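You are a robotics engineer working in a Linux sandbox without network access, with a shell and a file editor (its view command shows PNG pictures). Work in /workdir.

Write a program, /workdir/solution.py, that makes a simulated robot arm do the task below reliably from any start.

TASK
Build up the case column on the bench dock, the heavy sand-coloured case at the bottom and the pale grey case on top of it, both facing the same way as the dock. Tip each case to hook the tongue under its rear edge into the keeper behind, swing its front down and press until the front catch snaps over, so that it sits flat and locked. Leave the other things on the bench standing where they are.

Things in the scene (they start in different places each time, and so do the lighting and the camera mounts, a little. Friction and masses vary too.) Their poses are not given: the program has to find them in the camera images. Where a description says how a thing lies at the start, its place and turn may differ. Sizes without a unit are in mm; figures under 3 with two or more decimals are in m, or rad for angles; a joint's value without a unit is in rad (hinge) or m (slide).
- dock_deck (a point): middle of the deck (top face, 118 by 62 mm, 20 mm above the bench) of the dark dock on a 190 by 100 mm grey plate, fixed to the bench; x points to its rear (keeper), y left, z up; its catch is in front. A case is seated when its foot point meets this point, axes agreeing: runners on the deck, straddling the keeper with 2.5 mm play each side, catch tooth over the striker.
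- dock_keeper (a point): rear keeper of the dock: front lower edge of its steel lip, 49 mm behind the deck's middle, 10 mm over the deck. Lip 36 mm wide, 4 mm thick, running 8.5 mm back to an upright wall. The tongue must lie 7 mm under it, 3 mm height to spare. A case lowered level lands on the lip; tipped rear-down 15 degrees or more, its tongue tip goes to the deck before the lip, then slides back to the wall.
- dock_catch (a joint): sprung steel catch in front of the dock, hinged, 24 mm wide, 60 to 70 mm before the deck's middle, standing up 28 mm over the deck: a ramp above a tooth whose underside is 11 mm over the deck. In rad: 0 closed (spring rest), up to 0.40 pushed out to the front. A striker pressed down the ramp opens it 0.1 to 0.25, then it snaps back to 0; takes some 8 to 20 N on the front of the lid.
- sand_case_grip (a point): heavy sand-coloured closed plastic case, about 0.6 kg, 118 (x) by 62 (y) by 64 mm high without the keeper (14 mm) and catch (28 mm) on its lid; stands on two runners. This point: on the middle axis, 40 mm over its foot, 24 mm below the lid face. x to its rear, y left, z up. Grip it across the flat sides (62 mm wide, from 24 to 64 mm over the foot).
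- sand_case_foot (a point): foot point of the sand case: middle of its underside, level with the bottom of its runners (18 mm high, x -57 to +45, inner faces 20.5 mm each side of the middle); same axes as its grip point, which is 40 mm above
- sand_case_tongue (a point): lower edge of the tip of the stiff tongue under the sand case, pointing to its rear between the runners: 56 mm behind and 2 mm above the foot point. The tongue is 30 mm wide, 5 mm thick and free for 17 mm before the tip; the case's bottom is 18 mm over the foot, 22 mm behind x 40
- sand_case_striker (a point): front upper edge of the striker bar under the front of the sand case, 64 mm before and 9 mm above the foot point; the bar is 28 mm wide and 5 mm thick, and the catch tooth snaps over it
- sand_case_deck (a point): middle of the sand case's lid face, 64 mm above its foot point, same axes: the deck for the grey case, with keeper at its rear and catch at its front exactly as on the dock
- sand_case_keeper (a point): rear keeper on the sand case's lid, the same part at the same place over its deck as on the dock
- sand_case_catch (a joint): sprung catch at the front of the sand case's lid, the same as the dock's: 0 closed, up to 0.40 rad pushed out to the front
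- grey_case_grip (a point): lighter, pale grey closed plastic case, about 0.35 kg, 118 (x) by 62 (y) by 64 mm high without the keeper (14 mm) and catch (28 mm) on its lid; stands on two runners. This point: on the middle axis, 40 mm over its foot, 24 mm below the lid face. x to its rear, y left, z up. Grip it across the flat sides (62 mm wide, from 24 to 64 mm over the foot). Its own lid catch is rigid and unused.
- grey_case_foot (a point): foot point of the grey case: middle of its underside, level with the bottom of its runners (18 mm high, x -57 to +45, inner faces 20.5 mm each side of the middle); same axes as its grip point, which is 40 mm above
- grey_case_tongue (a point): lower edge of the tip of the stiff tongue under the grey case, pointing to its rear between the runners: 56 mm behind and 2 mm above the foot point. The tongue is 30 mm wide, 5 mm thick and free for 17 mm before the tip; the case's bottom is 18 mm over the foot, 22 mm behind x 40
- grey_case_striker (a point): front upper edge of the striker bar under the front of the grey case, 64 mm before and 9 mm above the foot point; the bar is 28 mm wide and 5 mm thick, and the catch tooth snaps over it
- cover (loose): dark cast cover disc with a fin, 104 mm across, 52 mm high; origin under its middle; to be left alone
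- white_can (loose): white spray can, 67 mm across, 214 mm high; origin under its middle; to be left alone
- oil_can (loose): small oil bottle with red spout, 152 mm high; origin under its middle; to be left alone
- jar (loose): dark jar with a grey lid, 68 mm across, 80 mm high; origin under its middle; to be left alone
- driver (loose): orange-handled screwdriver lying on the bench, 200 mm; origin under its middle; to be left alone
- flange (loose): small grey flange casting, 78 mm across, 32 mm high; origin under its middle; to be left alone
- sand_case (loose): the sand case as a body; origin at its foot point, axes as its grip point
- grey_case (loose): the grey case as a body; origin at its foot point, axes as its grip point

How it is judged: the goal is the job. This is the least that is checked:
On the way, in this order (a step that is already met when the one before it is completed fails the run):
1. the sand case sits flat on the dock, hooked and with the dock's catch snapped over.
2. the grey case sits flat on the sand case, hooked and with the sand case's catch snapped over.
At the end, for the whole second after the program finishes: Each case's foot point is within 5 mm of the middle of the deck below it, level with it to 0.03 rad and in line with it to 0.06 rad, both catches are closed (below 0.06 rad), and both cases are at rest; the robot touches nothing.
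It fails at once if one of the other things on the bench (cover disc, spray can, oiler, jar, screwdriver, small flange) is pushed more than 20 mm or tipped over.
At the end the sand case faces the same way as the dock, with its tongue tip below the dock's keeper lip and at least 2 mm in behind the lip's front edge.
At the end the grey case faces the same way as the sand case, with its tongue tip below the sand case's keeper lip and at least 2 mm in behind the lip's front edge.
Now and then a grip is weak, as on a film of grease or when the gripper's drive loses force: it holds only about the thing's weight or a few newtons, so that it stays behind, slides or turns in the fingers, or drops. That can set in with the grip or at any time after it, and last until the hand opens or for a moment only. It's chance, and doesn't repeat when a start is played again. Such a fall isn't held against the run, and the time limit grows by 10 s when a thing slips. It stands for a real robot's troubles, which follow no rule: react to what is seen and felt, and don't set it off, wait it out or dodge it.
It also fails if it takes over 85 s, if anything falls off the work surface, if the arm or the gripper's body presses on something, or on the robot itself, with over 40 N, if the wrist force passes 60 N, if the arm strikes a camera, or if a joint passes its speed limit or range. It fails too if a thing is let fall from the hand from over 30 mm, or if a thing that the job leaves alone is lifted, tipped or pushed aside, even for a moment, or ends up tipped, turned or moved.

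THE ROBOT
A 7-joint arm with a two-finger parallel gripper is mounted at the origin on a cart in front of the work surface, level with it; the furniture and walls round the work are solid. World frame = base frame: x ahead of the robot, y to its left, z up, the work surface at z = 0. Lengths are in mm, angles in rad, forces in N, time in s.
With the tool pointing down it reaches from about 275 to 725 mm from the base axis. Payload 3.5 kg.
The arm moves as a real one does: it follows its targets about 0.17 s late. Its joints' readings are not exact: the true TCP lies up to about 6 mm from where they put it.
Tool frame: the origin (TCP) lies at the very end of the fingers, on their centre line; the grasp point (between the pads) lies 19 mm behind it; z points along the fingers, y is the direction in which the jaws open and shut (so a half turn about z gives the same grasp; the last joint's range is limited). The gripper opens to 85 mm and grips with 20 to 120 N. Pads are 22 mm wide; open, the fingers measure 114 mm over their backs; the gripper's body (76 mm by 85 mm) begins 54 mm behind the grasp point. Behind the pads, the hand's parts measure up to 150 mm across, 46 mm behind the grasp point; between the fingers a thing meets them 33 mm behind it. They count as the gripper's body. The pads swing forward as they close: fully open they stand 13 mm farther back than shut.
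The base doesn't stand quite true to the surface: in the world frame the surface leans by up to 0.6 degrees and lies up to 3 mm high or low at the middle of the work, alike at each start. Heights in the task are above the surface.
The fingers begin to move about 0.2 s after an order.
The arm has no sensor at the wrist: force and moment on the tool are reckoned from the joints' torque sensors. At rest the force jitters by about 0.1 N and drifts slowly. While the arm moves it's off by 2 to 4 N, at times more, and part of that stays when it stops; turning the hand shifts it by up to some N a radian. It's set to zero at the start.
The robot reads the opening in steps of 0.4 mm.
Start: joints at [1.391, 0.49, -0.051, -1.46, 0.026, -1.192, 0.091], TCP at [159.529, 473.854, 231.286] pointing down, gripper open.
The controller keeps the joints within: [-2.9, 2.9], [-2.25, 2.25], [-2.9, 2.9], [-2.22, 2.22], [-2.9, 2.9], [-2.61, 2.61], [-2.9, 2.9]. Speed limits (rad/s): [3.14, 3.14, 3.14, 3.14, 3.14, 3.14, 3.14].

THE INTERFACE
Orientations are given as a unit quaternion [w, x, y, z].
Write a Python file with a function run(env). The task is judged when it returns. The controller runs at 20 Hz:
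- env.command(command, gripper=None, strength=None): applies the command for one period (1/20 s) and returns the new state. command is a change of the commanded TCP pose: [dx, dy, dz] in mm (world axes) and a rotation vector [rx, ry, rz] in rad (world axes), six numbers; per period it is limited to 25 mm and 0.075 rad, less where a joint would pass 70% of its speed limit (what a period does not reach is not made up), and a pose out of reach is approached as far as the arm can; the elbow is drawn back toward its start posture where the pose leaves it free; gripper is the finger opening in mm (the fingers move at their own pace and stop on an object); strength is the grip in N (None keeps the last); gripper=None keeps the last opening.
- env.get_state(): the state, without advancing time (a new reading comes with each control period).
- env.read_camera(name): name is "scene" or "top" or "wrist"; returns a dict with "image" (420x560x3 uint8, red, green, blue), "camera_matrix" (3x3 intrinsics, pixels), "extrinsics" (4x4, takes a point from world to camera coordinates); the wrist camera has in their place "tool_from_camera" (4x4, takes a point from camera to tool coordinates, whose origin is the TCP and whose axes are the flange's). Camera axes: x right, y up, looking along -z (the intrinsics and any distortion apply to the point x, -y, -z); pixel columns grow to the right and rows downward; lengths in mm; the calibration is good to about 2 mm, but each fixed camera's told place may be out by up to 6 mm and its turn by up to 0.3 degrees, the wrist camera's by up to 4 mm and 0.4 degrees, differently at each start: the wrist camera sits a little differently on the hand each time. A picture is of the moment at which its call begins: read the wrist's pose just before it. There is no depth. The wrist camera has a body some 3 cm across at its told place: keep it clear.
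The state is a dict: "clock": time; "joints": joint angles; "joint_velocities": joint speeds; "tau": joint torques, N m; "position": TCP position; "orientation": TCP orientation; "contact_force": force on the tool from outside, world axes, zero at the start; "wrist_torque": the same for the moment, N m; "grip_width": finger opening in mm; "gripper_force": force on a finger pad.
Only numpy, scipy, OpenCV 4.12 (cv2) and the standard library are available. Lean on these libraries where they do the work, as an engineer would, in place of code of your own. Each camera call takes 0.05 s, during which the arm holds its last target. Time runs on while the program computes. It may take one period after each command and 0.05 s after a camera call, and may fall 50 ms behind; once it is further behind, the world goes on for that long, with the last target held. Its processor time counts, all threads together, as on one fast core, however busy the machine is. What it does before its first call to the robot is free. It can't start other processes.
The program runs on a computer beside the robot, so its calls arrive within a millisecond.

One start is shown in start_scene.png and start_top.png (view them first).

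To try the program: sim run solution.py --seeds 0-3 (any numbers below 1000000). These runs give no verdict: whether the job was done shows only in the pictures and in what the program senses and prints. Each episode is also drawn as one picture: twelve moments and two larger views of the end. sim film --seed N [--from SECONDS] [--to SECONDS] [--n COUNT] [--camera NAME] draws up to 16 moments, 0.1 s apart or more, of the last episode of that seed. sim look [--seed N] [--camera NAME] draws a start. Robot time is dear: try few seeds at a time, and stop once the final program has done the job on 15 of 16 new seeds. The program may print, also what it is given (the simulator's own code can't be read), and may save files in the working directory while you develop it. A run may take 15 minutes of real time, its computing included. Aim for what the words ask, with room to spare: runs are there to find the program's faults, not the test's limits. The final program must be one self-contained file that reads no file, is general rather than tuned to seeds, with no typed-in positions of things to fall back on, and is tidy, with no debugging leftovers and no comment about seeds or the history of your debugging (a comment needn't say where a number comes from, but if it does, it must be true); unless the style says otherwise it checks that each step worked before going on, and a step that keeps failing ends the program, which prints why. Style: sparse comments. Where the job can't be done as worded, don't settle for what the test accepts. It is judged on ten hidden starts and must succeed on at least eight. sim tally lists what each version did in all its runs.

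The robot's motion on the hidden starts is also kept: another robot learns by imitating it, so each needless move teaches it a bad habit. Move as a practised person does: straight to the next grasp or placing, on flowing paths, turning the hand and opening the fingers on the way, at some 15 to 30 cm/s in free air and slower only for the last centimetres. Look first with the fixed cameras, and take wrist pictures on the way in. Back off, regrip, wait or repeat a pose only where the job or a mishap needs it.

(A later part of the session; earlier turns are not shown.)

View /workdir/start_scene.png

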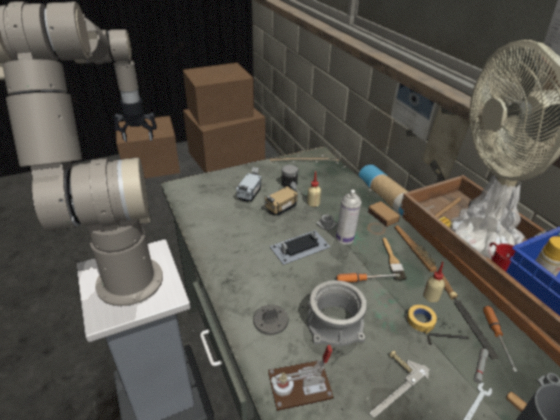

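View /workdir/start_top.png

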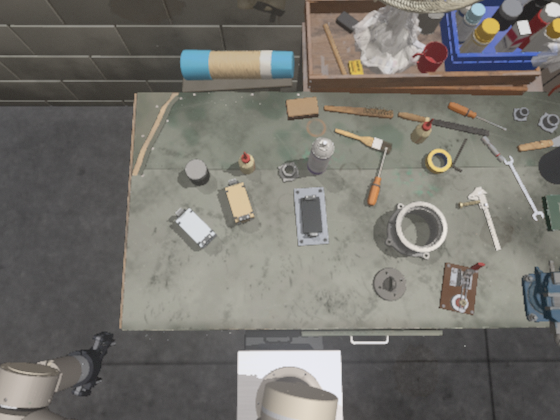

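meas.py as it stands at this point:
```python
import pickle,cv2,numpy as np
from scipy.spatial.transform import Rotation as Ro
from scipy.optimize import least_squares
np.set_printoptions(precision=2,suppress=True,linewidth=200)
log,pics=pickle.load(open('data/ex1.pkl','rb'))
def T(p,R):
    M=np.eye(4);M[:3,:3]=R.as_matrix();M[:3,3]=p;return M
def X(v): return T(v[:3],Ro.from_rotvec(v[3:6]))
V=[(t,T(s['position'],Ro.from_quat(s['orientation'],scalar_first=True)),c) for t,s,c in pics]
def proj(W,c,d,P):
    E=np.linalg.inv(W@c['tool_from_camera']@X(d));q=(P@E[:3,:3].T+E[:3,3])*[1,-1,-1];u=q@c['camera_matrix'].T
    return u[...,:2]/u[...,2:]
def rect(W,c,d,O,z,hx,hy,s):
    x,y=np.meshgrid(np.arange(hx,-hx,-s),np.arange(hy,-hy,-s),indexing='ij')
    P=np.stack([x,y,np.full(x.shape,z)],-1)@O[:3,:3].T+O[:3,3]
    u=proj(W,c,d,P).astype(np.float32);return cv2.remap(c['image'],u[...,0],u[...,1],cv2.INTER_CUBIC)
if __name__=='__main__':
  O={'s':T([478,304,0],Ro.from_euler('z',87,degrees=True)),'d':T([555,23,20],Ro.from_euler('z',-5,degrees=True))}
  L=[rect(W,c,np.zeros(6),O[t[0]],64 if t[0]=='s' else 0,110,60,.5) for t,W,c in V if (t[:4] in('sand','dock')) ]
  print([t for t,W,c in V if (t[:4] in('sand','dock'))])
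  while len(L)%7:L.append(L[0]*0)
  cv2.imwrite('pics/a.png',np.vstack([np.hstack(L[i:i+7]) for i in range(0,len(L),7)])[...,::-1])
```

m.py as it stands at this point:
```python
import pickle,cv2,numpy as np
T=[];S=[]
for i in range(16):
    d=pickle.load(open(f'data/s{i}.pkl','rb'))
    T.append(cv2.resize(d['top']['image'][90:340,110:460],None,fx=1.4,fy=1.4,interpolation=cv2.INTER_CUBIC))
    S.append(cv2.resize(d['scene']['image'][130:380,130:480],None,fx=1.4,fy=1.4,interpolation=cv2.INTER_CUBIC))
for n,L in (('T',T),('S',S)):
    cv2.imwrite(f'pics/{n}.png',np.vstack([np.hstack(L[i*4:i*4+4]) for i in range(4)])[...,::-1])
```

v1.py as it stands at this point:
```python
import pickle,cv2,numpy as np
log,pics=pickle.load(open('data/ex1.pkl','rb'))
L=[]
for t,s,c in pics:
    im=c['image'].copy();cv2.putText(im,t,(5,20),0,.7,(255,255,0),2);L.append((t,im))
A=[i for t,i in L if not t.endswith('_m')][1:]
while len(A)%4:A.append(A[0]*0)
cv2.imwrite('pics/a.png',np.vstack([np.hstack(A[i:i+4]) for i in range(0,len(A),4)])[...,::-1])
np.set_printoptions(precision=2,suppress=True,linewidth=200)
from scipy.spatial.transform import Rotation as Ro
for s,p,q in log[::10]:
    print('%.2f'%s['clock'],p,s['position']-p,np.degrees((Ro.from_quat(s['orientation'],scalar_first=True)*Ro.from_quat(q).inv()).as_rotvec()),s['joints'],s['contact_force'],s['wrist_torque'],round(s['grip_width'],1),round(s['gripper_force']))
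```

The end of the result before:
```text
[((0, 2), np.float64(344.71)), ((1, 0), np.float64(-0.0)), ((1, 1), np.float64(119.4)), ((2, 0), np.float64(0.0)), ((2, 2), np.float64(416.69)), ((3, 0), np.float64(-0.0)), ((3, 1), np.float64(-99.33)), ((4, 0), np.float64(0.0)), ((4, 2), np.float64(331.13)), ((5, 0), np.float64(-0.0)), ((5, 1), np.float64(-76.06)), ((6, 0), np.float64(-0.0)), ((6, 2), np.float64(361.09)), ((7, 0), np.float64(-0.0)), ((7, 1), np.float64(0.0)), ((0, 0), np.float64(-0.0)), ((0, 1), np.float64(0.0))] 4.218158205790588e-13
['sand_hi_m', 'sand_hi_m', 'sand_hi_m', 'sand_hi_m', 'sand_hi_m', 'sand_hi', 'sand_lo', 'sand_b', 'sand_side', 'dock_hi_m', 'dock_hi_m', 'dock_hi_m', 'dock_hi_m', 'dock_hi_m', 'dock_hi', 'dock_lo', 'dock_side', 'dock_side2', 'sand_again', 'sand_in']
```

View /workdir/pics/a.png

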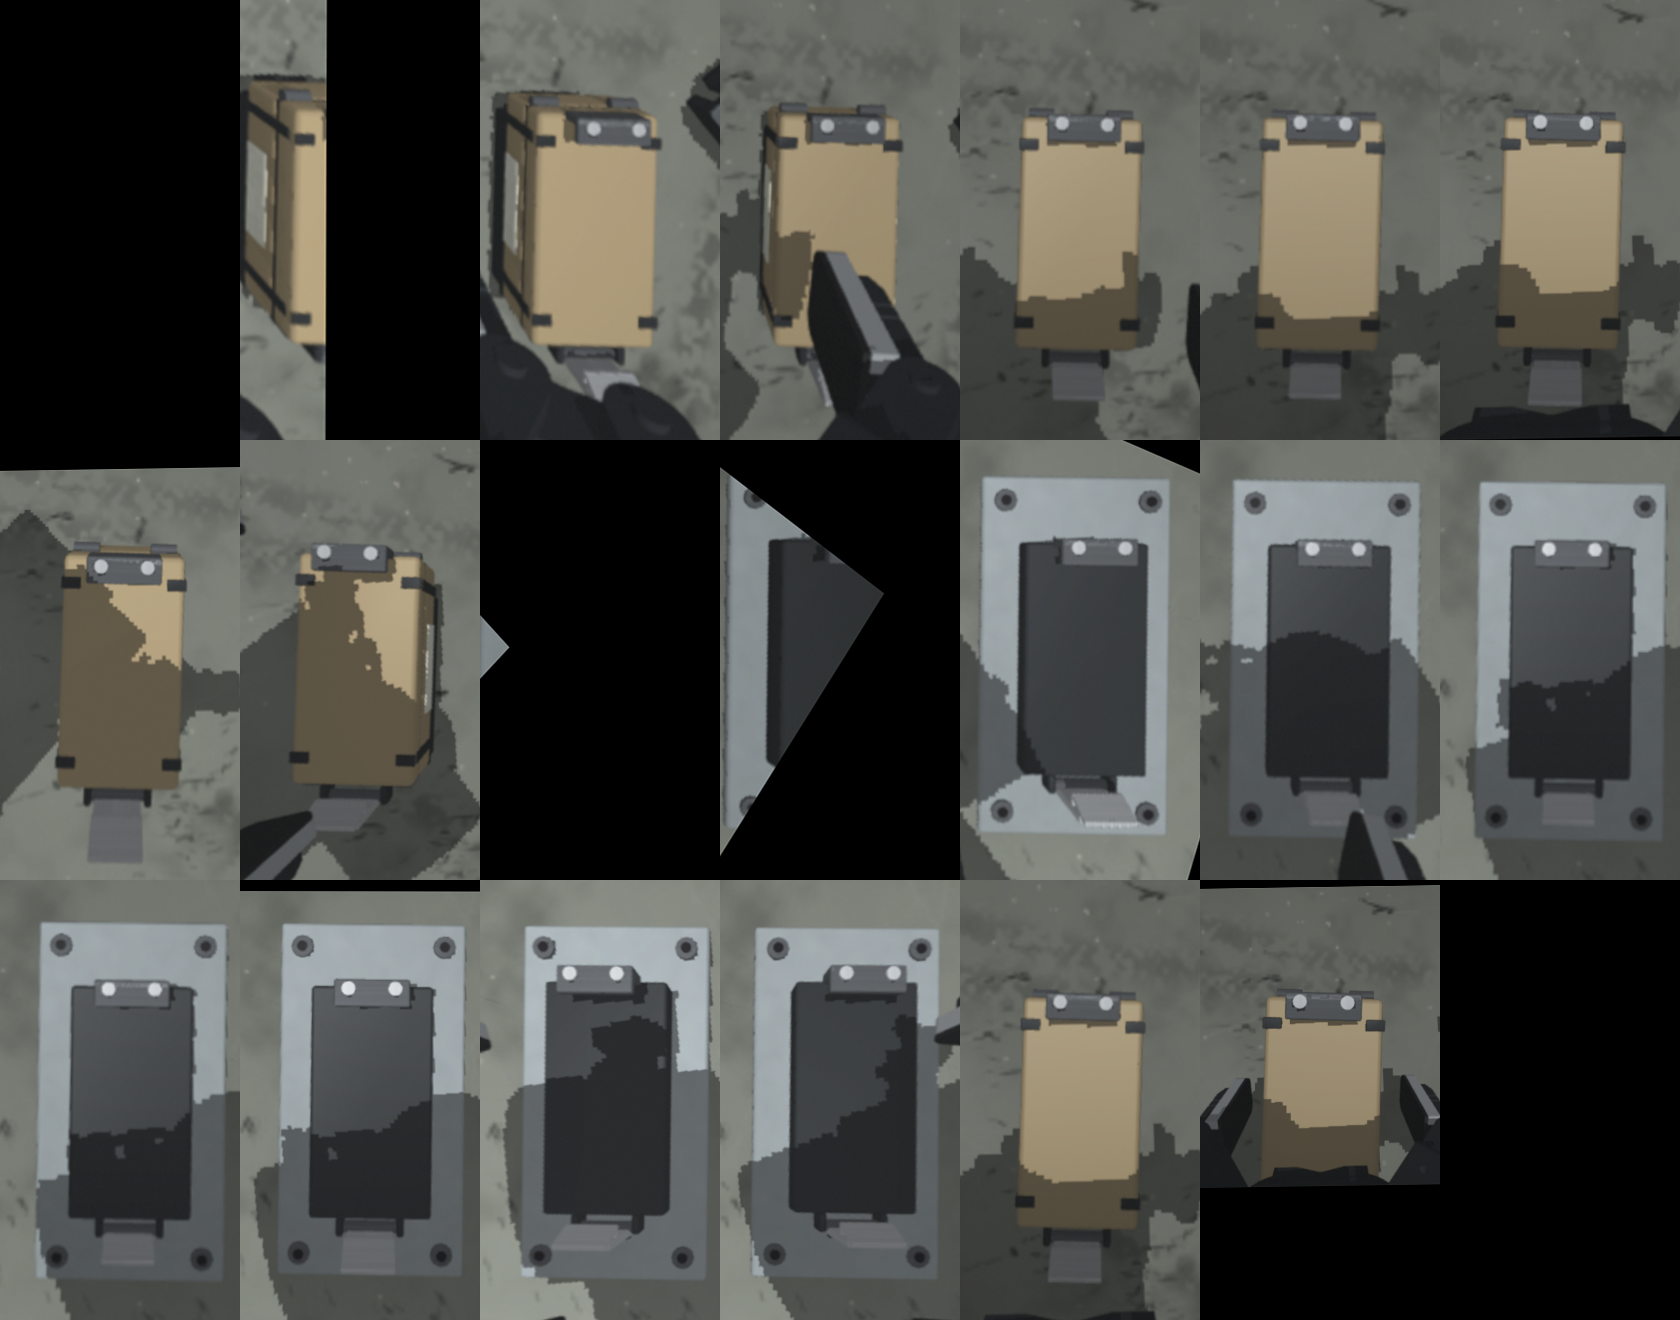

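```bash
cd /workdir; cat > cal.py <<'E'
from meas import *
def line(a,b,n,bright,g):
    a,b=np.array(a,float),np.array(b,float)
    return [np.r_[p,bright,0,g] for p in np.linspace(a,b,n)]
def disc(x,y,z,r,sg,n,g):
    return [np.r_[x+r*np.cos(a),y+r*np.sin(a),z,-sg*np.cos(a),-sg*np.sin(a),0,g] for a in np.arange(n)*2*np.pi/n]
P0=dict(rx=56,ry=11,rz=15,rr=3.3,sx=44.5,sh=2.7,sy=22.5,sz=.5,ly=30.5,lz=-1.5,lx=58.5,ky=18,kx=49,pz=-15,bx=82,by=38,bz=-14,br=5.5,bi=2.5,dy=31,dx=59,px=95,py=50,sx2=44.5)
def case(p):
    m=[]
    for s in(1,-1):
        m+=disc(p['rx'],s*p['ry'],64+p['rz'],p['rr'],1,12,0)
        for x in(p['sx'],-p['sx2']):
            for e in(1,-1): m+=line([x+e*p['sh'],s*24,64+p['sz']],[x+e*p['sh'],s*28,64+p['sz']],3,[e,0],1)
            m+=line([x-1.3,s*p['sy'],64+p['sz']],[x+1.3,s*p['sy'],64+p['sz']],3,[0,-s],1)
        m+=line([-36,s*p['ly'],64+p['lz']],[36,s*p['ly'],64+p['lz']],10,[0,-s],2)
        m+=line([-p['lx'],s*4,64+p['lz']],[-p['lx'],s*25,64+p['lz']],4,[1,0],3)
        m+=line([51,s*p['ky'],78],[55,s*p['ky'],78],3,[0,s],4)
    m+=line([p['kx'],-15,78],[p['kx'],15,78],6,[-1,0],5)
    return np.array(m)
def dock(p):
    m=[]
    for s in(1,-1):
        m+=disc(p['rx'],s*p['ry'],p['rz'],p['rr'],1,12,0)
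        for e in(1,-1):
            m+=disc(e*p['bx'],s*p['by'],p['bz'],p['br'],-1,8,1)
            m+=disc(e*p['bx'],s*p['by'],p['bz'],p['bi'],-1,6,1)
            m+=line([e*p['px'],s*18,p['pz']],[e*p['px'],s*44,p['pz']],4,[-e,0],2)
            m+=line([e*p['dx'],s*21,0],[e*p['dx'],s*27,0],3,[e,0],3)
        m+=line([-88,s*p['py'],p['pz']],[88,s*p['py'],p['pz']],10,[0,-s],2)
        m+=line([-52,s*p['dy'],0],[52,s*p['dy'],0],10,[0,s],3)
    return np.array(m)
def tr(O,P): return P@O[:3,:3].T+O[:3,3]
def find(g,uv,n,R):
    t=np.arange(-R-1,R+1.01,.5);q=(uv[:,None]+t[None,:,None]*n[:,None]).astype(np.float32)
    pr=cv2.remap(g,q[...,0],q[...,1],cv2.INTER_CUBIC,borderMode=cv2.BORDER_REPLICATE)
    d=pr[:,3:-1]-pr[:,1:-3];d2=(pr[:,4:]-pr[:,:-4])*.5+d;t=t[2:-2]
    k=d2.argmax(1);ok=(k>0)&(k<len(t)-1);k=k.clip(1,len(t)-2);i=np.arange(len(k))
    a,b,c=d2[i,k-1],d2[i,k],d2[i,k+1]
    return t[k]+.25*(a-c)/np.minimum(a-2*b+c,-1e-6), ok&(b>.12*pr[i,k+2])&(uv>3).all(1)&(uv<[556,416]).all(1)
O={'s':T([478,304,0],Ro.from_euler('z',87,degrees=True)),'d':T([555,23,20],Ro.from_euler('z',-5,degrees=True)),'g':T([625,318,0],Ro.from_euler('z',-55,degrees=True))}
views=[v for v in V if v[0][:4] in('sand','dock','grey') and not v[0].endswith('_m')]
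mod=lambda k,p:(dock if k=='d' else case)(p)
def edges(W,c,d,Ob,m):
    uv=proj(W,c,d,tr(Ob,m[:,:3]));tg=np.cross(m[:,3:6],[0,0,1]);a=proj(W,c,d,tr(Ob,m[:,:3]+tg*.1))-uv;b=proj(W,c,d,tr(Ob,m[:,:3]+m[:,3:6]*.1))-uv
    n=np.c_[a[:,1],-a[:,0]];n/=np.linalg.norm(n,axis=1)[:,None];n*=np.sign((n*b).sum(1))[:,None];return uv,n
G=[c['image'][...,0 if t[0]=='s' else 2].astype(np.float32) for t,W,c in views]
poses=[]
for (t,W,c),g in zip(views,G):
    m=mod(t[0],P0);Ob=O[t[0]];z=np.zeros(6)
    gx,gy=cv2.Sobel(cv2.GaussianBlur(np.log(g+8),(0,0),1.5),-1,1,0),cv2.Sobel(cv2.GaussianBlur(np.log(g+8),(0,0),1.5),-1,0,1)
    best=(-1e9,)
    for dx in np.arange(-10,10,1.):
      for dy in np.arange(-10,10,1.):
        o=Ob@X(np.r_[dx,dy,0,0,0,0]);uv,n=edges(W,c,z,o,m);u=uv.round().astype(int).clip(0,[559,419])
        sc=np.clip(gx[u[:,1],u[:,0]]*n[:,0]+gy[u[:,1],u[:,0]]*n[:,1],-.5,.5).sum()
        if sc>best[0]:best=(sc,o)
    o=best[1]
    for R in(4,3,2):
        uv,n=edges(W,c,z,o,m);off,ok=find(g,uv,n,R);q=uv+off[:,None]*n
        r=least_squares(lambda v:np.r_[((proj(W,c,z,tr(o@X(v),m[:,:3]))-q)*n).sum(1)[ok],v[3:5]*200],z,loss='soft_l1',f_scale=.5);o=o@X(r.x)
    poses.append(o);print(t,o[:3,3],Ro.from_matrix(o[:3,:3]).as_euler('ZYX',degrees=True),ok.mean(),np.median(abs(r.fun)))
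keys=list(P0);p=dict(P0);d=np.zeros(6);cur=poses
sig={k:3 for k in keys};sig.update(ky=.1,kx=.1,dy=.1,dx=.1,px=.1,py=.1)
x=np.zeros(len(keys)+6+18+6*len(views));ks='sdg'
def un(x):
    p={k:P0[k]+v for k,v in zip(keys,x)};y=x[len(keys):].reshape(-1,6)*[1,1,1,.005,.005,.005]
    return p,y[0],[O[v[0][0]]@X(y[1+ks.index(v[0][0])])@X(y[4+i]) for i,v in enumerate(views)],y
for it in range(3):
    obs=[]
    for (t,W,c),g,o in zip(views,G,cur):
        uv,n=edges(W,c,d,o,mod(t[0],p));off,ok=find(g,uv,n,2);obs.append((uv+off[:,None]*n,n,ok))
    def f(x,full=False):
        p,d,os_,y=un(x);M={k:mod(k,p) for k in 'sd'};M['g']=M['s']
        r=[((proj(W,c,d,tr(o,M[t[0]][:,:3]))-q)*n).sum(1)[ok]/.3 for (t,W,c),o,(q,n,ok) in zip(views,os_,obs)]
        if full:return r
        r=np.concatenate(r);r=np.sign(r)*np.sqrt(np.log1p(r*r))
        return np.r_[r,x[:len(keys)]/[sig[k] for k in keys],y[0]/[3,3,3,.004,.004,.004],(y[4:]/[.3,.3,.3,.001,.001,.001]).ravel()]
    x=least_squares(f,x,max_nfev=25).x;p,d,cur,y=un(x)
print({k:round(float(v),2) for k,v in p.items()});print(y*[1,1,1,57,57,57])
for (t,W,c),r,(q,n,ok) in zip(views,f(x,True),obs):
    g=mod(t[0],p)[ok,6];print(t,[ '%.2f/%.2f'%(np.mean(r[g==k])*.3,np.std(r[g==k])*.3) for k in range(6) if (g==k).any()])
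E
time python3 cal.py
```

```text
sand_hi [477.   294.46  -4.12] [85.26  1.55  0.15] 0.94 0.3367068343875447
sand_lo [477.06 294.28  -4.37] [85.34  1.94  0.3 ] 0.94 0.25602891318049037
sand_b [477.18 295.29  -1.95] [85.18  1.4   0.55] 0.88 0.2196925524181506
sand_side [475.02 298.91  -1.74] [85.15  0.39 -0.39] 0.9 0.30472365853249106
grey_hi [624.23 315.6   -3.34] [-54.32  -0.09  -0.29] 0.89 0.26182484754742946
grey_lo [623.93 315.79  -3.83] [-54.27   0.03  -0.21] 0.91 0.19449747730145928
dock_hi [552.99  18.    16.85] [-5.7   2.26 -0.23] 0.9391891891891891 0.38085437872600775
dock_lo [553.19  17.79  16.9 ] [-5.66  2.01 -0.3 ] 0.8716216216216216 0.41745606309749644
dock_side [556.6   21.13  19.57] [-5.13  1.46 -0.85] 0.7905405405405406 0.6052805546705616
dock_side2 [556.61  13.95  18.6 ] [-6.12  2.27 -0.28] 0.8040540540540541 0.5176813986482353
sand_again [476.96 294.51  -4.27] [85.23  1.73  0.23] 0.94 0.2754970231889272
sand_in [477.63 295.83  -4.53] [85.29  1.11  0.16] 0.63 0.2839901571035006
{'rx': 57.66, 'ry': 11.04, 'rz': 17.47, 'rr': 3.25, 'sx': 46.2, 'sh': 2.98, 'sy': 21.91, 'sz': 1.81, 'ly': 30.6, 'lz': 0.04, 'lx': 57.6, 'ky': 18.24, 'kx': 48.95, 'pz': -13.2, 'bx': 82.52, 'by': 38.27, 'bz': -10.19, 'br': 6.0, 'bi': 2.66, 'dy': 31.2, 'dx': 58.55, 'px': 95.16, 'py': 49.95, 'sx2': 44.03}
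[[-1.33  3.57  0.96  0.12 -0.33 -0.12]
 [-6.31  0.62 -6.2   0.34  1.13 -1.72]
 [ 1.49 -5.25 -5.02 -0.8   0.5  -0.74]
 [ 4.55 -2.84 -6.06 -0.92 -0.53  0.59]
 [-0.11  0.   -0.29 -0.   -0.01 -0.03]
 [-0.02  0.11 -0.24 -0.    0.01 -0.  ]
 [ 0.04 -0.3   0.43  0.02  0.01 -0.  ]
 [-0.16 -0.25  0.35  0.   -0.02  0.02]
 [ 0.13 -0.03  0.03 -0.01  0.   -0.01]
 [-0.13  0.03 -0.03  0.01 -0.    0.01]
 [-0.05 -0.23 -0.49 -0.02  0.01 -0.03]
 [-0.08  0.03  0.11 -0.    0.02  0.  ]
 [ 0.13  0.12  0.54 -0.   -0.04  0.06]
 [ 0.    0.09 -0.16  0.02  0.01 -0.04]
 [ 0.02  0.15 -0.34 -0.   -0.   -0.02]
 [ 0.23  0.28  0.1  -0.01  0.01  0.04]]
sand_hi ['-0.00/0.14', '-0.03/0.31', '-0.44/0.44', '-0.02/0.25', '-0.04/0.20', '-0.44/0.07']
sand_lo ['-0.01/0.12', '-0.04/0.15', '-0.15/0.40', '0.21/0.29', '-0.00/0.16', '-0.20/0.07']
sand_b ['-0.03/0.12', '0.08/0.10', '0.18/0.24', '0.03/0.06', '0.05/0.19', '-0.21/0.34']
sand_side ['0.01/0.12', '0.03/0.16', '-0.20/0.37', '0.01/0.16', '-0.35/0.13', '-0.02/0.21']
grey_hi ['0.03/0.19', '-0.03/0.15', '0.03/0.45', '-0.19/0.31', '-0.29/0.61', '0.13/0.09']
grey_lo ['-0.03/0.15', '-0.07/0.18', '0.15/0.16', '-0.02/0.70', '-0.21/0.38', '0.27/0.14']
dock_hi ['0.02/0.16', '-0.05/0.31', '-0.16/0.28', '-0.05/0.32']
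dock_lo ['0.08/0.13', '-0.07/0.40', '-0.00/0.25', '-0.03/0.31']
dock_side ['-0.02/0.15', '-0.10/0.47', '0.20/0.41', '0.01/0.13']
dock_side2 ['-0.01/0.09', '-0.07/0.45', '0.04/0.25', '0.08/0.20']
sand_again ['-0.02/0.14', '0.01/0.16', '-0.30/0.42', '0.19/0.53', '-0.06/0.16', '-0.15/0.12']
sand_in ['-0.02/0.14', '-0.10/0.19', '0.03/0.27', '-0.07/0.15', '-0.01/0.09']

real	0m24.352s
user	0m45.479s
sys	0m0.137s
```

```bash
cd /workdir; sed -e "s/-p\['sx2'\]/-p['sx']/; s/sx2=44.5/rx2=56,rz2=15/; s/sig.update(ky=.1,kx=.1,/sig.update(sz=.01,/; s/m+=disc(p\['rx'\],s\*p\['ry'\],p\['rz'\]/m+=disc(p['rx2'],s*p['ry'],p['rz2']/" cal.py > cal2.py; python3 cal2.py | tail -30 | head -6
cat > fing.py <<'E'
from meas import *
import glob
# finger pad side faces rectified at tool x = 11
L=[]
for i in (0,1,5,6):
    d=pickle.load(open(f'data/s{i}.pkl','rb'));c=d['wrist']
    y,z=np.meshgrid(np.arange(-60,60,.125),np.arange(0,-60,-.125))
    u=proj(np.eye(4),c,np.zeros(6),np.stack([np.full(y.shape,11.),y,z],-1)).astype(np.float32)
    L.append(np.clip(cv2.remap(c['image'],u[...,0],u[...,1],cv2.INTER_CUBIC)*1.7,0,255).astype(np.uint8))
cv2.imwrite('pics/a.png',np.vstack([np.hstack(L[:2]),np.hstack(L[2:])])[...,::-1])
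E
python3 fing.py
```

View /workdir/pics/a.png

```text
sand_in [477.63 295.83  -4.53] [85.29  1.11  0.16] 0.63 0.2839901571035006
{'rx': 56.7, 'ry': 11.05, 'rz': 16.39, 'rr': 3.26, 'sx': 45.22, 'sh': 2.98, 'sy': 21.97, 'sz': 0.5, 'ly': 30.66, 'lz': -1.15, 'lx': 58.75, 'ky': 18.13, 'kx': 48.0, 'pz': -13.15, 'bx': 82.5, 'by': 38.27, 'bz': -10.11, 'br': 6.0, 'bi': 2.66, 'dy': 31.21, 'dx': 58.57, 'px': 95.15, 'py': 49.95, 'rx2': 57.6, 'rz2': 17.61}
[[-1.36  3.53  1.13  0.13 -0.33 -0.12]
 [-5.38  0.64 -5.31  0.36  1.19 -1.73]
 [ 1.54 -5.25 -4.9  -0.79  0.53 -0.75]
 [ 5.47 -2.78 -5.15 -0.92 -0.48  0.58]
```

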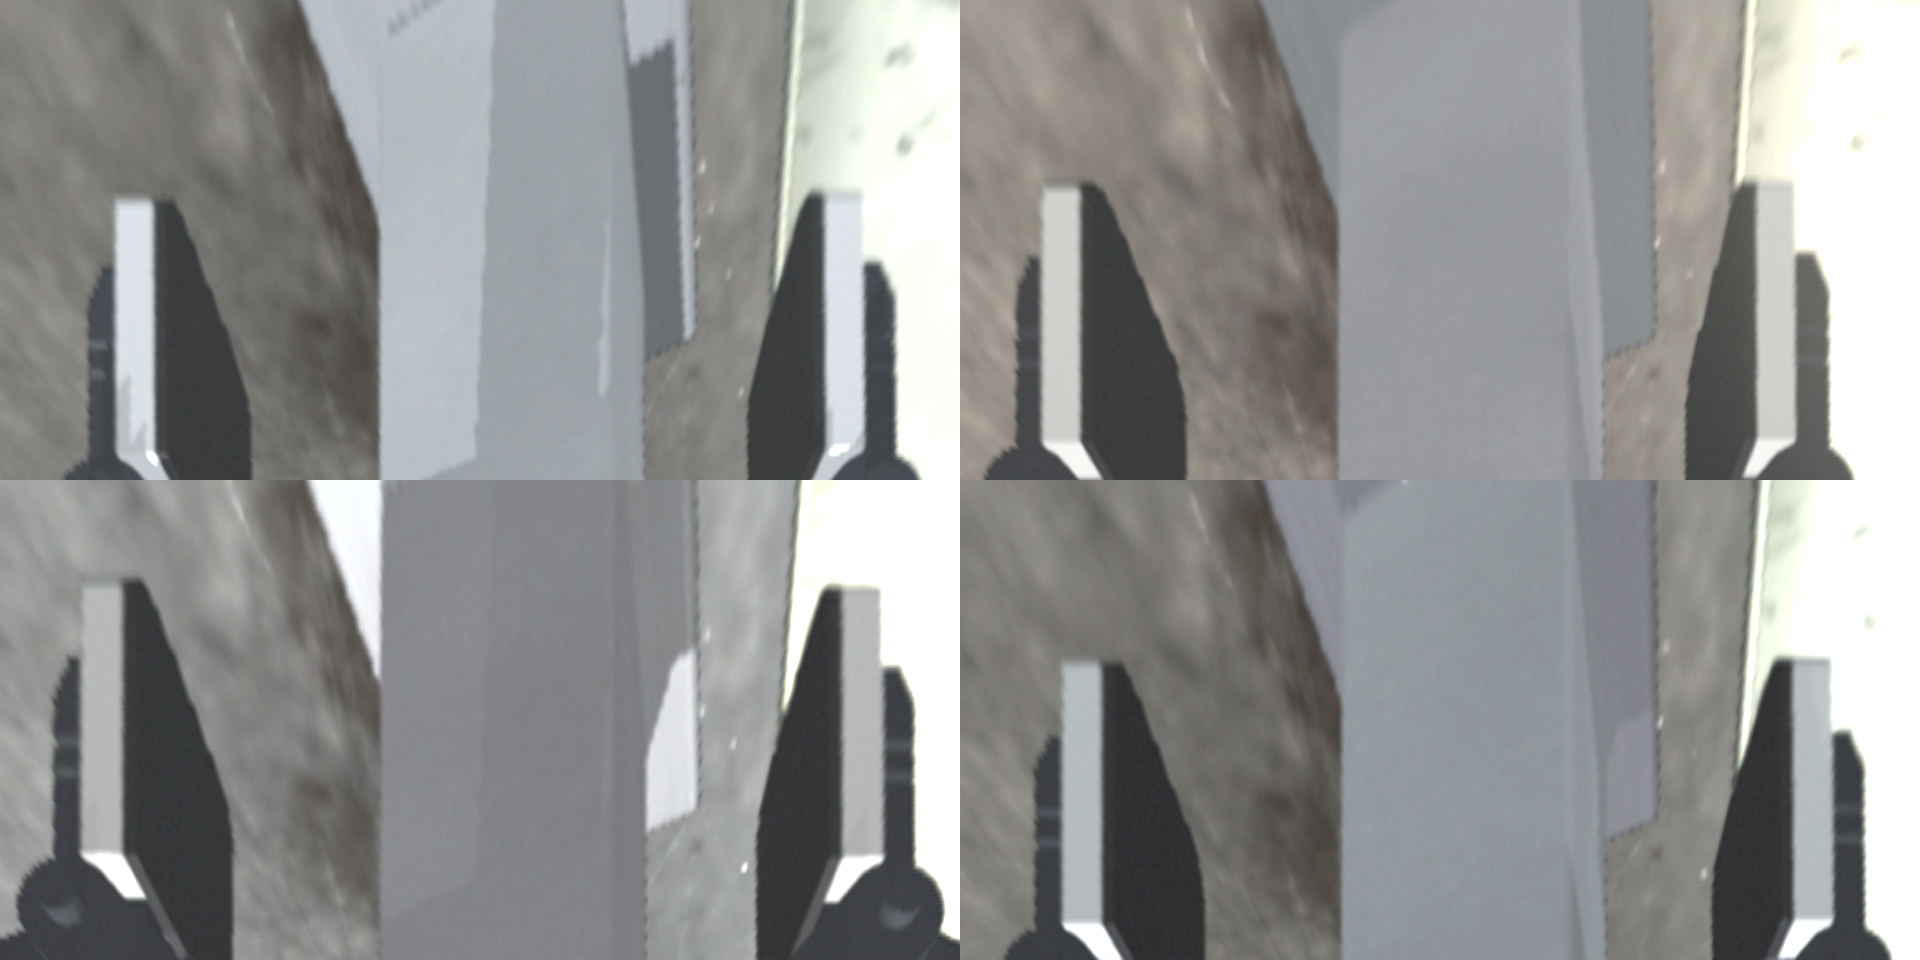

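```bash
cd /workdir; cat > vis.py <<'E'
import cv2
import numpy as np
from scipy.spatial.transform import Rotation

cv2.setNumThreads(1)
inv = np.linalg.inv


# ---------------------------------------------------------------- geometry

def frame(position=(0, 0, 0), rotation=np.eye(3)):
    m = np.eye(4)
    m[:3, :3], m[:3, 3] = rotation, position
    return m


def pose(x=0.0, y=0.0, z=0.0, yaw=0.0, pitch=0.0, roll=0.0):
    return frame((x, y, z), Rotation.from_euler("ZYX", [yaw, pitch, roll]).as_matrix())


def coords(m):
    return np.r_[m[:3, 3], Rotation.from_matrix(m[:3, :3]).as_euler("ZYX")]


def twist(v):
    return frame(v[:3], cv2.Rodrigues(np.asarray(v[3:], float))[0])


def apply(m, points):
    return np.asarray(points) @ m[:3, :3].T + m[:3, 3]


def wrap(angle):
    return (angle + np.pi) % (2 * np.pi) - np.pi


# ---------------------------------------------------------------- edge models
# A row is a point on an edge, the edge's direction, the direction to its brighter side, a weight.

def segment(a, b, count, bright, weight=1.0):
    along = np.subtract(b, a) / np.linalg.norm(np.subtract(b, a))
    return [np.r_[p, along, bright, weight] for p in np.linspace(a, b, count)]


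def circle(x, y, z, radius, count, bright_inside, weight=1.0):
    rows = []
    for a in np.arange(count) * 2 * np.pi / count:
        out = np.array([np.cos(a), np.sin(a), 0])
        rows.append(np.r_[[x, y, z] + radius * out, -out[1], out[0], 0,
                          -out if bright_inside else out, weight])
    return rows


def case_edges():
    rows = segment((48, -15, 78), (48, 15, 78), 6, (-1, 0, 0), 0.5)
    for s in (1, -1):
        rows += circle(56.7, 11 * s, 80.4, 3.25, 12, True)
        rows += segment((51, 18.1 * s, 78), (55, 18.1 * s, 78), 3, (0, s, 0), 0.6)
        rows += segment((-36, 30.7 * s, 62.9), (36, 30.7 * s, 62.9), 10, (0, -s, 0), 0.5)
        rows += segment((-58.8, 4 * s, 62.9), (-58.8, 25 * s, 62.9), 4, (1, 0, 0), 0.5)
        for x in (45.2, -45.2):
            rows += segment((x - 1.3, 22 * s, 64.5), (x + 1.3, 22 * s, 64.5), 3, (0, -s, 0))
            for e in (1, -1):
                rows += segment((x + 3 * e, 24 * s, 64.5), (x + 3 * e, 28 * s, 64.5), 3, (e, 0, 0))
    return np.array(rows)


def dock_edges():
    rows = []
    for s in (1, -1):
        rows += circle(57.2, 11 * s, 16.8, 3.25, 12, True)
        rows += segment((-88, 50 * s, -13.6), (88, 50 * s, -13.6), 10, (0, -s, 0), 0.7)
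        rows += segment((-52, 31.1 * s, -0.5), (52, 31.1 * s, -0.5), 10, (0, s, 0), 0.7)
        for e in (1, -1):
            rows += circle(82.5 * e, 38.2 * s, -10.6, 6.0, 8, False, 0.5)
            rows += circle(82.5 * e, 38.2 * s, -10.6, 2.7, 6, False)
            rows += segment((95 * e, 18 * s, -13.6), (95 * e, 44 * s, -13.6), 4, (-e, 0, 0), 0.7)
            rows += segment((58.7 * e, 21 * s, -0.5), (58.7 * e, 27 * s, -0.5), 3, (e, 0, 0), 0.7)
    return np.array(rows)


def pad_edges(inner=41.9, outer=46.6, tip=-23.0):
    rows = []
    for s in (1, -1):
        rows += segment((11, inner * s, -26), (11, inner * s, -50), 10, (0, s, 0))
        rows += segment((11, outer * s, -36), (11, outer * s, -50), 6, (0, -s, 0))
        for e in (1, -1):
            rows += segment((11, 43.2 * s, tip), (11, 45.4 * s, tip), 3, (0, 0, e))
        rows += segment((9, inner * s, tip), (7, inner * s, tip), 2, (0, 0, 1), 0.5)
    return np.array(rows)


CASE_EDGES, DOCK_EDGES, PAD_EDGES = case_edges(), dock_edges(), pad_edges()


class View:
    """One picture, with the pose of the frame in which things are to be measured."""

    def __init__(self, shot, camera_from_frame):
        self.image = shot["image"]
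        self.matrix = shot["camera_matrix"] @ (np.diag([1.0, -1, -1, 1]) @ camera_from_frame)[:3]

    def project(self, points):
        q = points @ self.matrix[:, :3].T + self.matrix[:, 3]
        return q[..., :2] / np.maximum(q[..., 2:], 1.0)

    def edge_pixels(self, edges, at):
        p = edges[:, :3]
        uv, along, bright = self.project(apply(at, [p, p + edges[:, 3:6], p + edges[:, 6:9]]))
        normal = (along - uv)[:, ::-1] * [1, -1]
        normal /= np.linalg.norm(normal, axis=1, keepdims=True) + 1e-9
        return uv, normal * np.sign(np.sum(normal * (bright - uv), 1, keepdims=True))

    def inside(self, uv, margin):
        return np.all((uv >= margin) & (uv < np.array(self.image.shape[1::-1]) - margin - 1), 1)
E
cat > top.py <<'E'
from vis import *
import pickle,time
def rectangles(view,height,channel,sign,cell=2.5):
    grid=np.array([[cell,0,150],[0,cell,-450],[0,0,height],[0,0,1.]])
    flat=cv2.warpPerspective(channel,view.matrix@grid,(280,460),flags=cv2.INTER_LINEAR|cv2.WARP_INVERSE_MAP)*sign
    lo,hi=np.percentile(flat[::3,::3],[50,99.9]);found=[]
    for level in np.linspace(lo,hi,10)[1:-1]:
        mask=cv2.morphologyEx((flat>level).astype(np.uint8),cv2.MORPH_OPEN,np.ones((3,3),np.uint8))
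        for c in cv2.findContours(mask,cv2.RETR_LIST,cv2.CHAIN_APPROX_SIMPLE)[0]:
            area=cv2.contourArea(c)*cell**2
            if not 4500<area<9500: continue
            (u,v),(a,b),ang=cv2.minAreaRect(c)
            if a<b:a,b,ang=b,a,ang+90
            a,b=a*cell,b*cell
            found.append((abs(a-115)+2*abs(b-59)+100*(1-area/(a*b)),150+u*cell,-450+v*cell,np.radians(ang)))
    return sorted(found)
if __name__=='__main__':
  for i in range(16):
    d=pickle.load(open(f'data/s{i}.pkl','rb'));v=View(d['top'],d['top']['extrinsics']);im=v.image.astype(np.float32);t=time.time()
    R,G,B=cv2.split(im);out=''
    for n,h,ch,sg in(('sand',64,R-B,1),('grey',64,B,1),('dock',20,B,-1)):
        f=rectangles(v,h,ch,sg);b=f[0];o=[x[0] for x in f if np.hypot(x[1]-b[1],x[2]-b[2])>30]
        out+=' %s %4.1f/%4.1f (%3.0f %4.0f %4.0f r%3.0f)'%(n,b[0],o[0] if o else 99,b[1],b[2],np.degrees(b[3]),np.hypot(b[1],b[2]))
    print(i,out,'%.3f'%(time.time()-t))
E
python3 top.py
```

```text
0  sand 24.6/99.0 (479  298   86 r564) grey 17.5/27.1 (629  318  126 r704) dock 12.7/67.9 (558   22  174 r559) 0.017
1  sand 27.0/257.6 (610  206   54 r643) grey 18.7/35.7 (474  332  105 r579) dock 19.6/143.7 (574  -67   15 r578) 0.012
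2  sand 25.6/311.2 (405  224   81 r463) grey 22.2/32.1 (647  198  101 r676) dock 14.1/50.6 (586  -95   15 r594) 0.011
3  sand 19.3/220.6 (610  215   96 r647) grey 20.0/21.6 (612  216   95 r649) dock 38.2/107.8 (552  -34  180 r554) 0.010
4  sand 20.2/223.9 (436  272   68 r514) grey 20.0/27.0 (582  231  164 r626) dock 15.6/94.0 (479  -44  180 r481) 0.010
5  sand 25.0/242.2 (496  379   94 r624) grey 19.7/35.7 (598  166  157 r620) dock 25.0/69.5 (535 -129  172 r550) 0.010
6  sand 22.0/243.0 (376  359  158 r520) grey 14.8/26.9 (501  193  135 r537) dock 23.9/87.1 (463 -180  176 r497) 0.010
7  sand 18.9/313.8 (424  306    2 r523) grey 21.1/26.0 (614  215    6 r650) dock 19.6/78.9 (482  -30   13 r483) 0.010
8  sand 30.1/99.0 (420  217  150 r473) grey 20.7/22.7 (418  221  149 r472) dock 19.0/86.0 (486   -7   10 r486) 0.009
9  sand 24.6/201.1 (531  389  139 r658) grey 21.1/27.8 (626  199   25 r657) dock 41.3/74.0 (568  -11   10 r568) 0.011
10  sand 15.7/326.9 (598  209   45 r634) grey 19.4/20.2 (593  202   45 r627) dock 21.5/141.1 (525  -30  167 r526) 0.010
11  sand 22.2/273.5 (495  267  120 r562) grey 24.6/138.5 (602  145  166 r619) dock 12.6/45.2 (532  -81  164 r538) 0.010
12  sand 28.3/304.8 (602  313   77 r678) grey 18.1/33.9 (423  206  119 r470) dock 23.1/59.3 (540 -116  169 r552) 0.010
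13  sand 27.7/99.0 (572  203  127 r607) grey 24.0/29.7 (538  383  117 r660) dock 33.4/103.5 (500  -78  177 r506) 0.009
14  sand 27.5/224.3 (489  227    9 r539) grey 24.6/61.2 (564  118  163 r576) dock 26.1/113.3 (523  -70   13 r527) 0.009
15  sand 19.1/332.1 (447  272   72 r523) grey 19.2/21.9 (648  298  113 r713) dock 32.7/72.7 (570  -46  166 r572) 0.010
```

```bash
cd /workdir; cat > lag.py <<'E'
from meas import *
t=np.round([s['clock']*20 for s,_,_ in log]).astype(int);C=np.array([p for _,p,_ in log])+[1.35,.46,4.11];P=np.array([s['position'] for s,_,_ in log])
full=C[np.searchsorted(t,np.arange(t[-1]+1),side='right')-1]
k=t>40
for n in(6,8,12):
    A=np.stack([full[t[k]-j]-full[t[k]] for j in range(1,n)],-1).reshape(-1,n-1);b=(P[k]-full[t[k]]).ravel()
    w=np.linalg.lstsq(A,b,rcond=None)[0];r=(b-A@w).reshape(-1,3);print(np.r_[1-w.sum(),w].round(3).tolist(),r.std(0),abs(r).max(0))
F=np.array([s['contact_force'] for s,_,_ in log]);M=np.array([s['wrist_torque'] for s,_,_ in log])
i=np.where((t>26.5*20)&(t<30.3*20))[0]
for j in i: print(t[j]/20,P[j],r[j-(~k).sum()],F[j],M[j],round(log[j][0]['grip_width'],1),round(log[j][0]['gripper_force']))
E
python3 lag.py
```

```text
[-0.041, 0.07, 0.211, 0.381, 0.247, 0.132] [0.58 0.75 0.81] [3.41 3.07 3.28]
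[-0.07, 0.106, 0.223, 0.391, 0.265, 0.059, -0.028, 0.054] [0.58 0.74 0.81] [3.41 2.96 3.3 ]
[-0.169, 0.298, 0.124, 0.395, 0.275, 0.077, -0.002, -0.011, -0.002, 0.07, -0.164, 0.109] [0.58 0.74 0.8 ] [3.41 3.36 3.31]
26.55 [479.34 304.43 134.08] [-0.01 -0.03 -0.03] [-2.75 -1.3   0.69] [-0.37  0.48  0.2 ] 85.4 0
26.65 [479.34 304.46 134.08] [-0.01  0.   -0.12] [-2.9  -1.57  0.48] [-0.43  0.52  0.23] 85.4 0
26.7 [479.39 304.47 134.07] [ 0.04  0.01 -0.22] [-3.06 -1.37  0.51] [-0.41  0.53  0.22] 85.4 0
26.75 [479.36 304.46 133.91] [ 0.01  0.   -0.28] [-1.7  -2.03  0.53] [-0.52  0.3   0.2 ] 85.4 0
26.8 [479.04 304.38 133.28] [-0.31 -0.1  -0.34] [-1.5  -1.02  1.56] [-0.3   0.3   0.11] 85.4 0
26.85 [479.09 304.49 131.96] [-0.26 -0.04 -0.35] [-4.18 -1.4   0.33] [-0.41  0.65  0.26] 85.4 0
26.9 [479.89 305.   130.08] [ 0.54  0.38 -0.05] [-2.18 -0.24  1.28] [-0.18  0.41  0.12] 85.4 0
26.95 [480.74 305.57 127.54] [1.39 0.83 0.4 ] [-2.63  1.29  0.81] [0.02 0.49 0.1 ] 85.4 0
27.0 [480.94 305.83 123.93] [1.59 0.95 0.51] [-2.33  1.77  2.74] [0.2  0.49 0.05] 85.4 0
27.05 [480.53 305.82 119.25] [1.18 0.77 0.17] [-1.31  0.17 -0.37] [-0.22  0.19  0.07] 85.4 0
27.1 [480.   305.76 113.97] [ 0.65  0.52 -0.21] [0.09 0.68 1.03] [-0.05  0.03 -0.02] 85.4 0
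27.15 [479.69 305.8  108.39] [ 0.34  0.35 -0.44] [-0.49 -0.12  1.24] [-0.16  0.15  0.04] 85.4 0
27.2 [479.54 305.94 102.57] [ 0.19  0.27 -0.59] [-2.52  0.91  0.93] [0.   0.44 0.09] 85.4 0
27.25 [479.5  306.15  96.57] [ 0.15  0.25 -0.63] [-1.58  0.83  0.29] [-0.04  0.29  0.05] 85.4 0
27.3 [479.45 306.38  90.4 ] [ 0.1   0.23 -0.64] [-2.33 -0.33 -0.56] [-0.28  0.39  0.14] 85.4 0
27.35 [479.4  306.61  84.14] [ 0.05  0.21 -0.62] [-2.12 -0.12  1.58] [-0.14  0.42  0.13] 85.4 0
27.4 [479.34 306.81  77.85] [-0.01  0.17 -0.62] [-0.72  1.97  1.48] [ 0.19  0.2  -0.05] 85.4 0
27.45 [479.29 307.04  71.64] [-0.06  0.15 -0.58] [-1.67  1.33  0.76] [0.05 0.32 0.03] 85.4 0
27.5 [479.25 307.24  65.6 ] [-0.1   0.12 -0.53] [-2.04  1.86  0.83] [0.13 0.39 0.02] 85.4 0
27.55 [479.21 307.45  59.8 ] [-0.14  0.1  -0.47] [-2.34  1.07 -0.31] [-0.04  0.39  0.07] 85.4 0
27.6 [479.18 307.64  54.36] [-0.17  0.07 -0.4 ] [-2.11  1.93 -0.44] [0.09 0.35 0.02] 85.4 0
27.65 [479.16 307.82  49.34] [-0.19  0.05 -0.3 ] [-2.51  0.36  0.55] [-0.1   0.46  0.13] 85.4 0
27.7 [479.13 307.97  44.84] [-0.22  0.02 -0.2 ] [-1.45  0.85  1.04] [0.01 0.31 0.04] 85.4 0
27.75 [479.11 308.11  40.94] [-0.24 -0.   -0.09] [-2.27 -0.12  1.56] [-0.12  0.47  0.14] 85.4 0
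27.8 [479.08 308.21  37.73] [-0.27 -0.03  0.02] [-3.47 -0.02  1.18] [-0.14  0.66  0.2 ] 85.4 0
27.85 [479.06 308.28  35.3 ] [-0.29 -0.06  0.06] [-3.43  0.94  2.02] [0.05 0.68 0.14] 85.4 0
27.9 [479.   308.29  33.7 ] [-0.35 -0.11  0.03] [-2.03  1.66  0.72] [0.13 0.4  0.04] 85.4 0
27.95 [478.87 308.22  32.82] [-0.48 -0.21 -0.02] [-3.2  -0.53  1.06] [-0.22  0.6   0.2 ] 85.4 0
28.0 [478.77 308.14  32.45] [-0.58 -0.3  -0.11] [-3.47  0.04  1.14] [-0.13  0.62  0.18] 85.4 0
28.05 [478.64 308.03  32.28] [-0.71 -0.42 -0.19] [-2.64  0.47  1.09] [-0.08  0.48  0.12] 85.4 0
28.1 [478.42 307.9   32.12] [-0.93 -0.55 -0.29] [-1.95  0.43  1.83] [-0.03  0.42  0.1 ] 85.4 0
28.15 [478.39 307.89  32.03] [-0.96 -0.56 -0.33] [-2.5   0.79  1.03] [-0.01  0.47  0.1 ] 85.4 0
28.2 [478.71 308.09  32.1 ] [-0.64 -0.37 -0.2 ] [-2.62  0.4  -0.07] [-0.15  0.44  0.12] 85.4 0
28.25 [479.09 308.3   32.21] [-0.26 -0.16 -0.04] [-2.35  0.56  0.11] [-0.12  0.42  0.1 ] 85.4 0
28.3 [479.35 308.43  32.24] [ 0.   -0.03  0.07] [-2.25  0.87  0.84] [-0.04  0.42  0.09] 85.4 0
28.35 [479.51 308.52  32.22] [0.16 0.06 0.11] [-1.38  0.34  1.15] [-0.09  0.28  0.06] 85.4 0
28.4 [479.62 308.58  32.19] [0.27 0.12 0.08] [-1.24  0.62  1.44] [-0.03  0.28  0.05] 85.4 0
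28.45 [479.68 308.6   32.17] [0.33 0.14 0.06] [-1.31  0.66  0.88] [-0.06  0.26  0.05] 85.4 0
28.5 [479.56 308.56  32.15] [0.21 0.1  0.04] [-1.15  0.14  1.43] [-0.1   0.26  0.05] 85.4 0
28.6 [479.45 308.52  32.11] [ 0.1   0.06 -0.  ] [-0.91 -0.17  0.92] [-0.2   0.21  0.07] 85.4 0
28.65 [479.47 308.51  32.11] [0.12 0.05 0.  ] [-0.5  -0.03  1.11] [-0.15  0.16  0.03] 85.4 0
28.7 [479.43 308.5   32.1 ] [ 0.08  0.04 -0.01] [-0.77  0.29  0.96] [-0.09  0.19  0.01] 85.4 0
28.75 [479.39 308.51  32.1 ] [ 0.04  0.05 -0.01] [-0.79  0.55  1.14] [-0.05  0.18  0.02] 85.4 0
28.8 [479.39 308.51  32.11] [0.04 0.05 0.  ] [-0.77  0.78  1.13] [-0.03  0.2   0.02] 79.8 0
28.85 [479.39 308.49  32.11] [0.04 0.03 0.  ] [-0.99  0.97  0.86] [-0.02  0.22  0.02] 73.3 0
28.9 [479.38 308.47  32.1 ] [ 0.03  0.01 -0.01] [-1.11  0.62  1.24] [-0.04  0.27  0.03] 66.2 0
28.95 [479.56 308.53  33.21] [0.21 0.07 1.1 ] [-9.3  -3.36 -6.91] [-1.12  1.51  0.37] 60.1 113
29.0 [480.37 308.73  32.85] [1.02 0.27 0.74] [-0.3  -2.16 48.12] [1.56 0.56 0.06] 60.1 119
29.05 [480.42 308.59  33.07] [1.07 0.13 0.96] [-1.08 -0.07  2.89] [-0.08  0.3   0.01] 60.1 114
29.1 [480.4  308.6   33.03] [1.05 0.14 0.92] [-1.27 -0.32  8.28] [0.05 0.58 0.12] 60.1 114
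29.15 [480.39 308.61  33.04] [1.04 0.15 0.93] [-1.27 -1.41  9.21] [-0.15  0.62  0.13] 60.1 114
29.2 [480.39 308.61  33.03] [1.04 0.15 0.92] [-1.81 -1.08  9.41] [-0.07  0.74  0.15] 60.1 114
29.25 [480.39 308.6   33.04] [1.04 0.14 0.93] [-1.58 -1.15  8.59] [-0.12  0.65  0.14] 60.1 114
29.3 [480.4  308.6   33.04] [1.05 0.14 0.93] [-1.47 -1.01  8.61] [-0.08  0.65  0.15] 60.1 114
29.35 [480.4  308.61  33.04] [1.05 0.15 0.93] [-1.52 -1.11  8.99] [-0.09  0.67  0.14] 60.1 114
29.4 [480.4  308.61  33.05] [1.05 0.15 0.94] [-1.55 -1.13  8.82] [-0.11  0.67  0.14] 60.1 114
29.45 [480.39 308.6   33.04] [1.04 0.14 0.93] [-1.57 -1.09  8.78] [-0.1   0.65  0.14] 60.1 114
29.5 [480.39 308.61  33.04] [1.04 0.15 0.93] [-1.51 -1.07  8.88] [-0.1   0.66  0.14] 60.1 114
29.55 [480.4  308.61  33.04] [1.05 0.15 0.93] [-1.59 -1.09  8.8 ] [-0.08  0.67  0.15] 60.1 114
29.6 [480.39 308.6   33.04] [1.04 0.14 0.93] [-1.59 -1.14  8.78] [-0.1   0.67  0.15] 60.1 114
29.65 [480.4  308.61  33.04] [1.05 0.15 0.93] [-1.51 -1.13  8.69] [-0.11  0.66  0.15] 60.1 114
29.7 [480.39 308.6   33.04] [1.04 0.14 0.93] [-1.45 -1.15  8.69] [-0.11  0.64  0.14] 60.1 114
29.75 [480.4  308.6   33.05] [1.05 0.14 0.94] [-1.44 -1.04  8.8 ] [-0.09  0.65  0.13] 60.1 114
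29.85 [480.4  308.6   33.04] [1.05 0.14 1.06] [-1.46 -0.98  8.85] [-0.08  0.66  0.15] 60.1 114
29.9 [480.39 308.6   33.05] [1.04 0.14 1.21] [-1.41 -0.6   7.46] [-0.07  0.56  0.13] 60.1 114
29.95 [480.37 308.6   33.08] [1.02 0.14 1.07] [0.12 0.05 4.22] [-0.06  0.14  0.03] 60.1 114
30.0 [479.89 308.44  33.06] [ 0.54 -0.02  0.25] [0.98 1.31 0.03] [-0.01 -0.04 -0.03] 60.1 113
30.05 [477.94 307.75  33.22] [-1.41 -0.71 -1.46] [-0.54 -0.91 -8.71] [-0.68  0.13  0.08] 60.1 112
30.1 [475.94 307.04  34.95] [-3.41 -1.42 -2.8 ] [-3.95  0.1  -9.47] [-0.51  0.63  0.13] 60.1 112
30.15 [475.97 307.08  39.25] [-3.38 -1.38 -2.66] [-2.66  0.57 -9.48] [-0.45  0.38  0.06] 60.1 112
30.2 [477.13 307.55  45.26] [-2.22 -0.91 -1.76] [-3.    1.53 -9.18] [-0.29  0.45  0.09] 60.1 112
30.25 [478.24 308.05  52.17] [-1.11 -0.41 -0.74] [-2.4  -0.28 -7.83] [-0.54  0.41  0.15] 60.1 112
```

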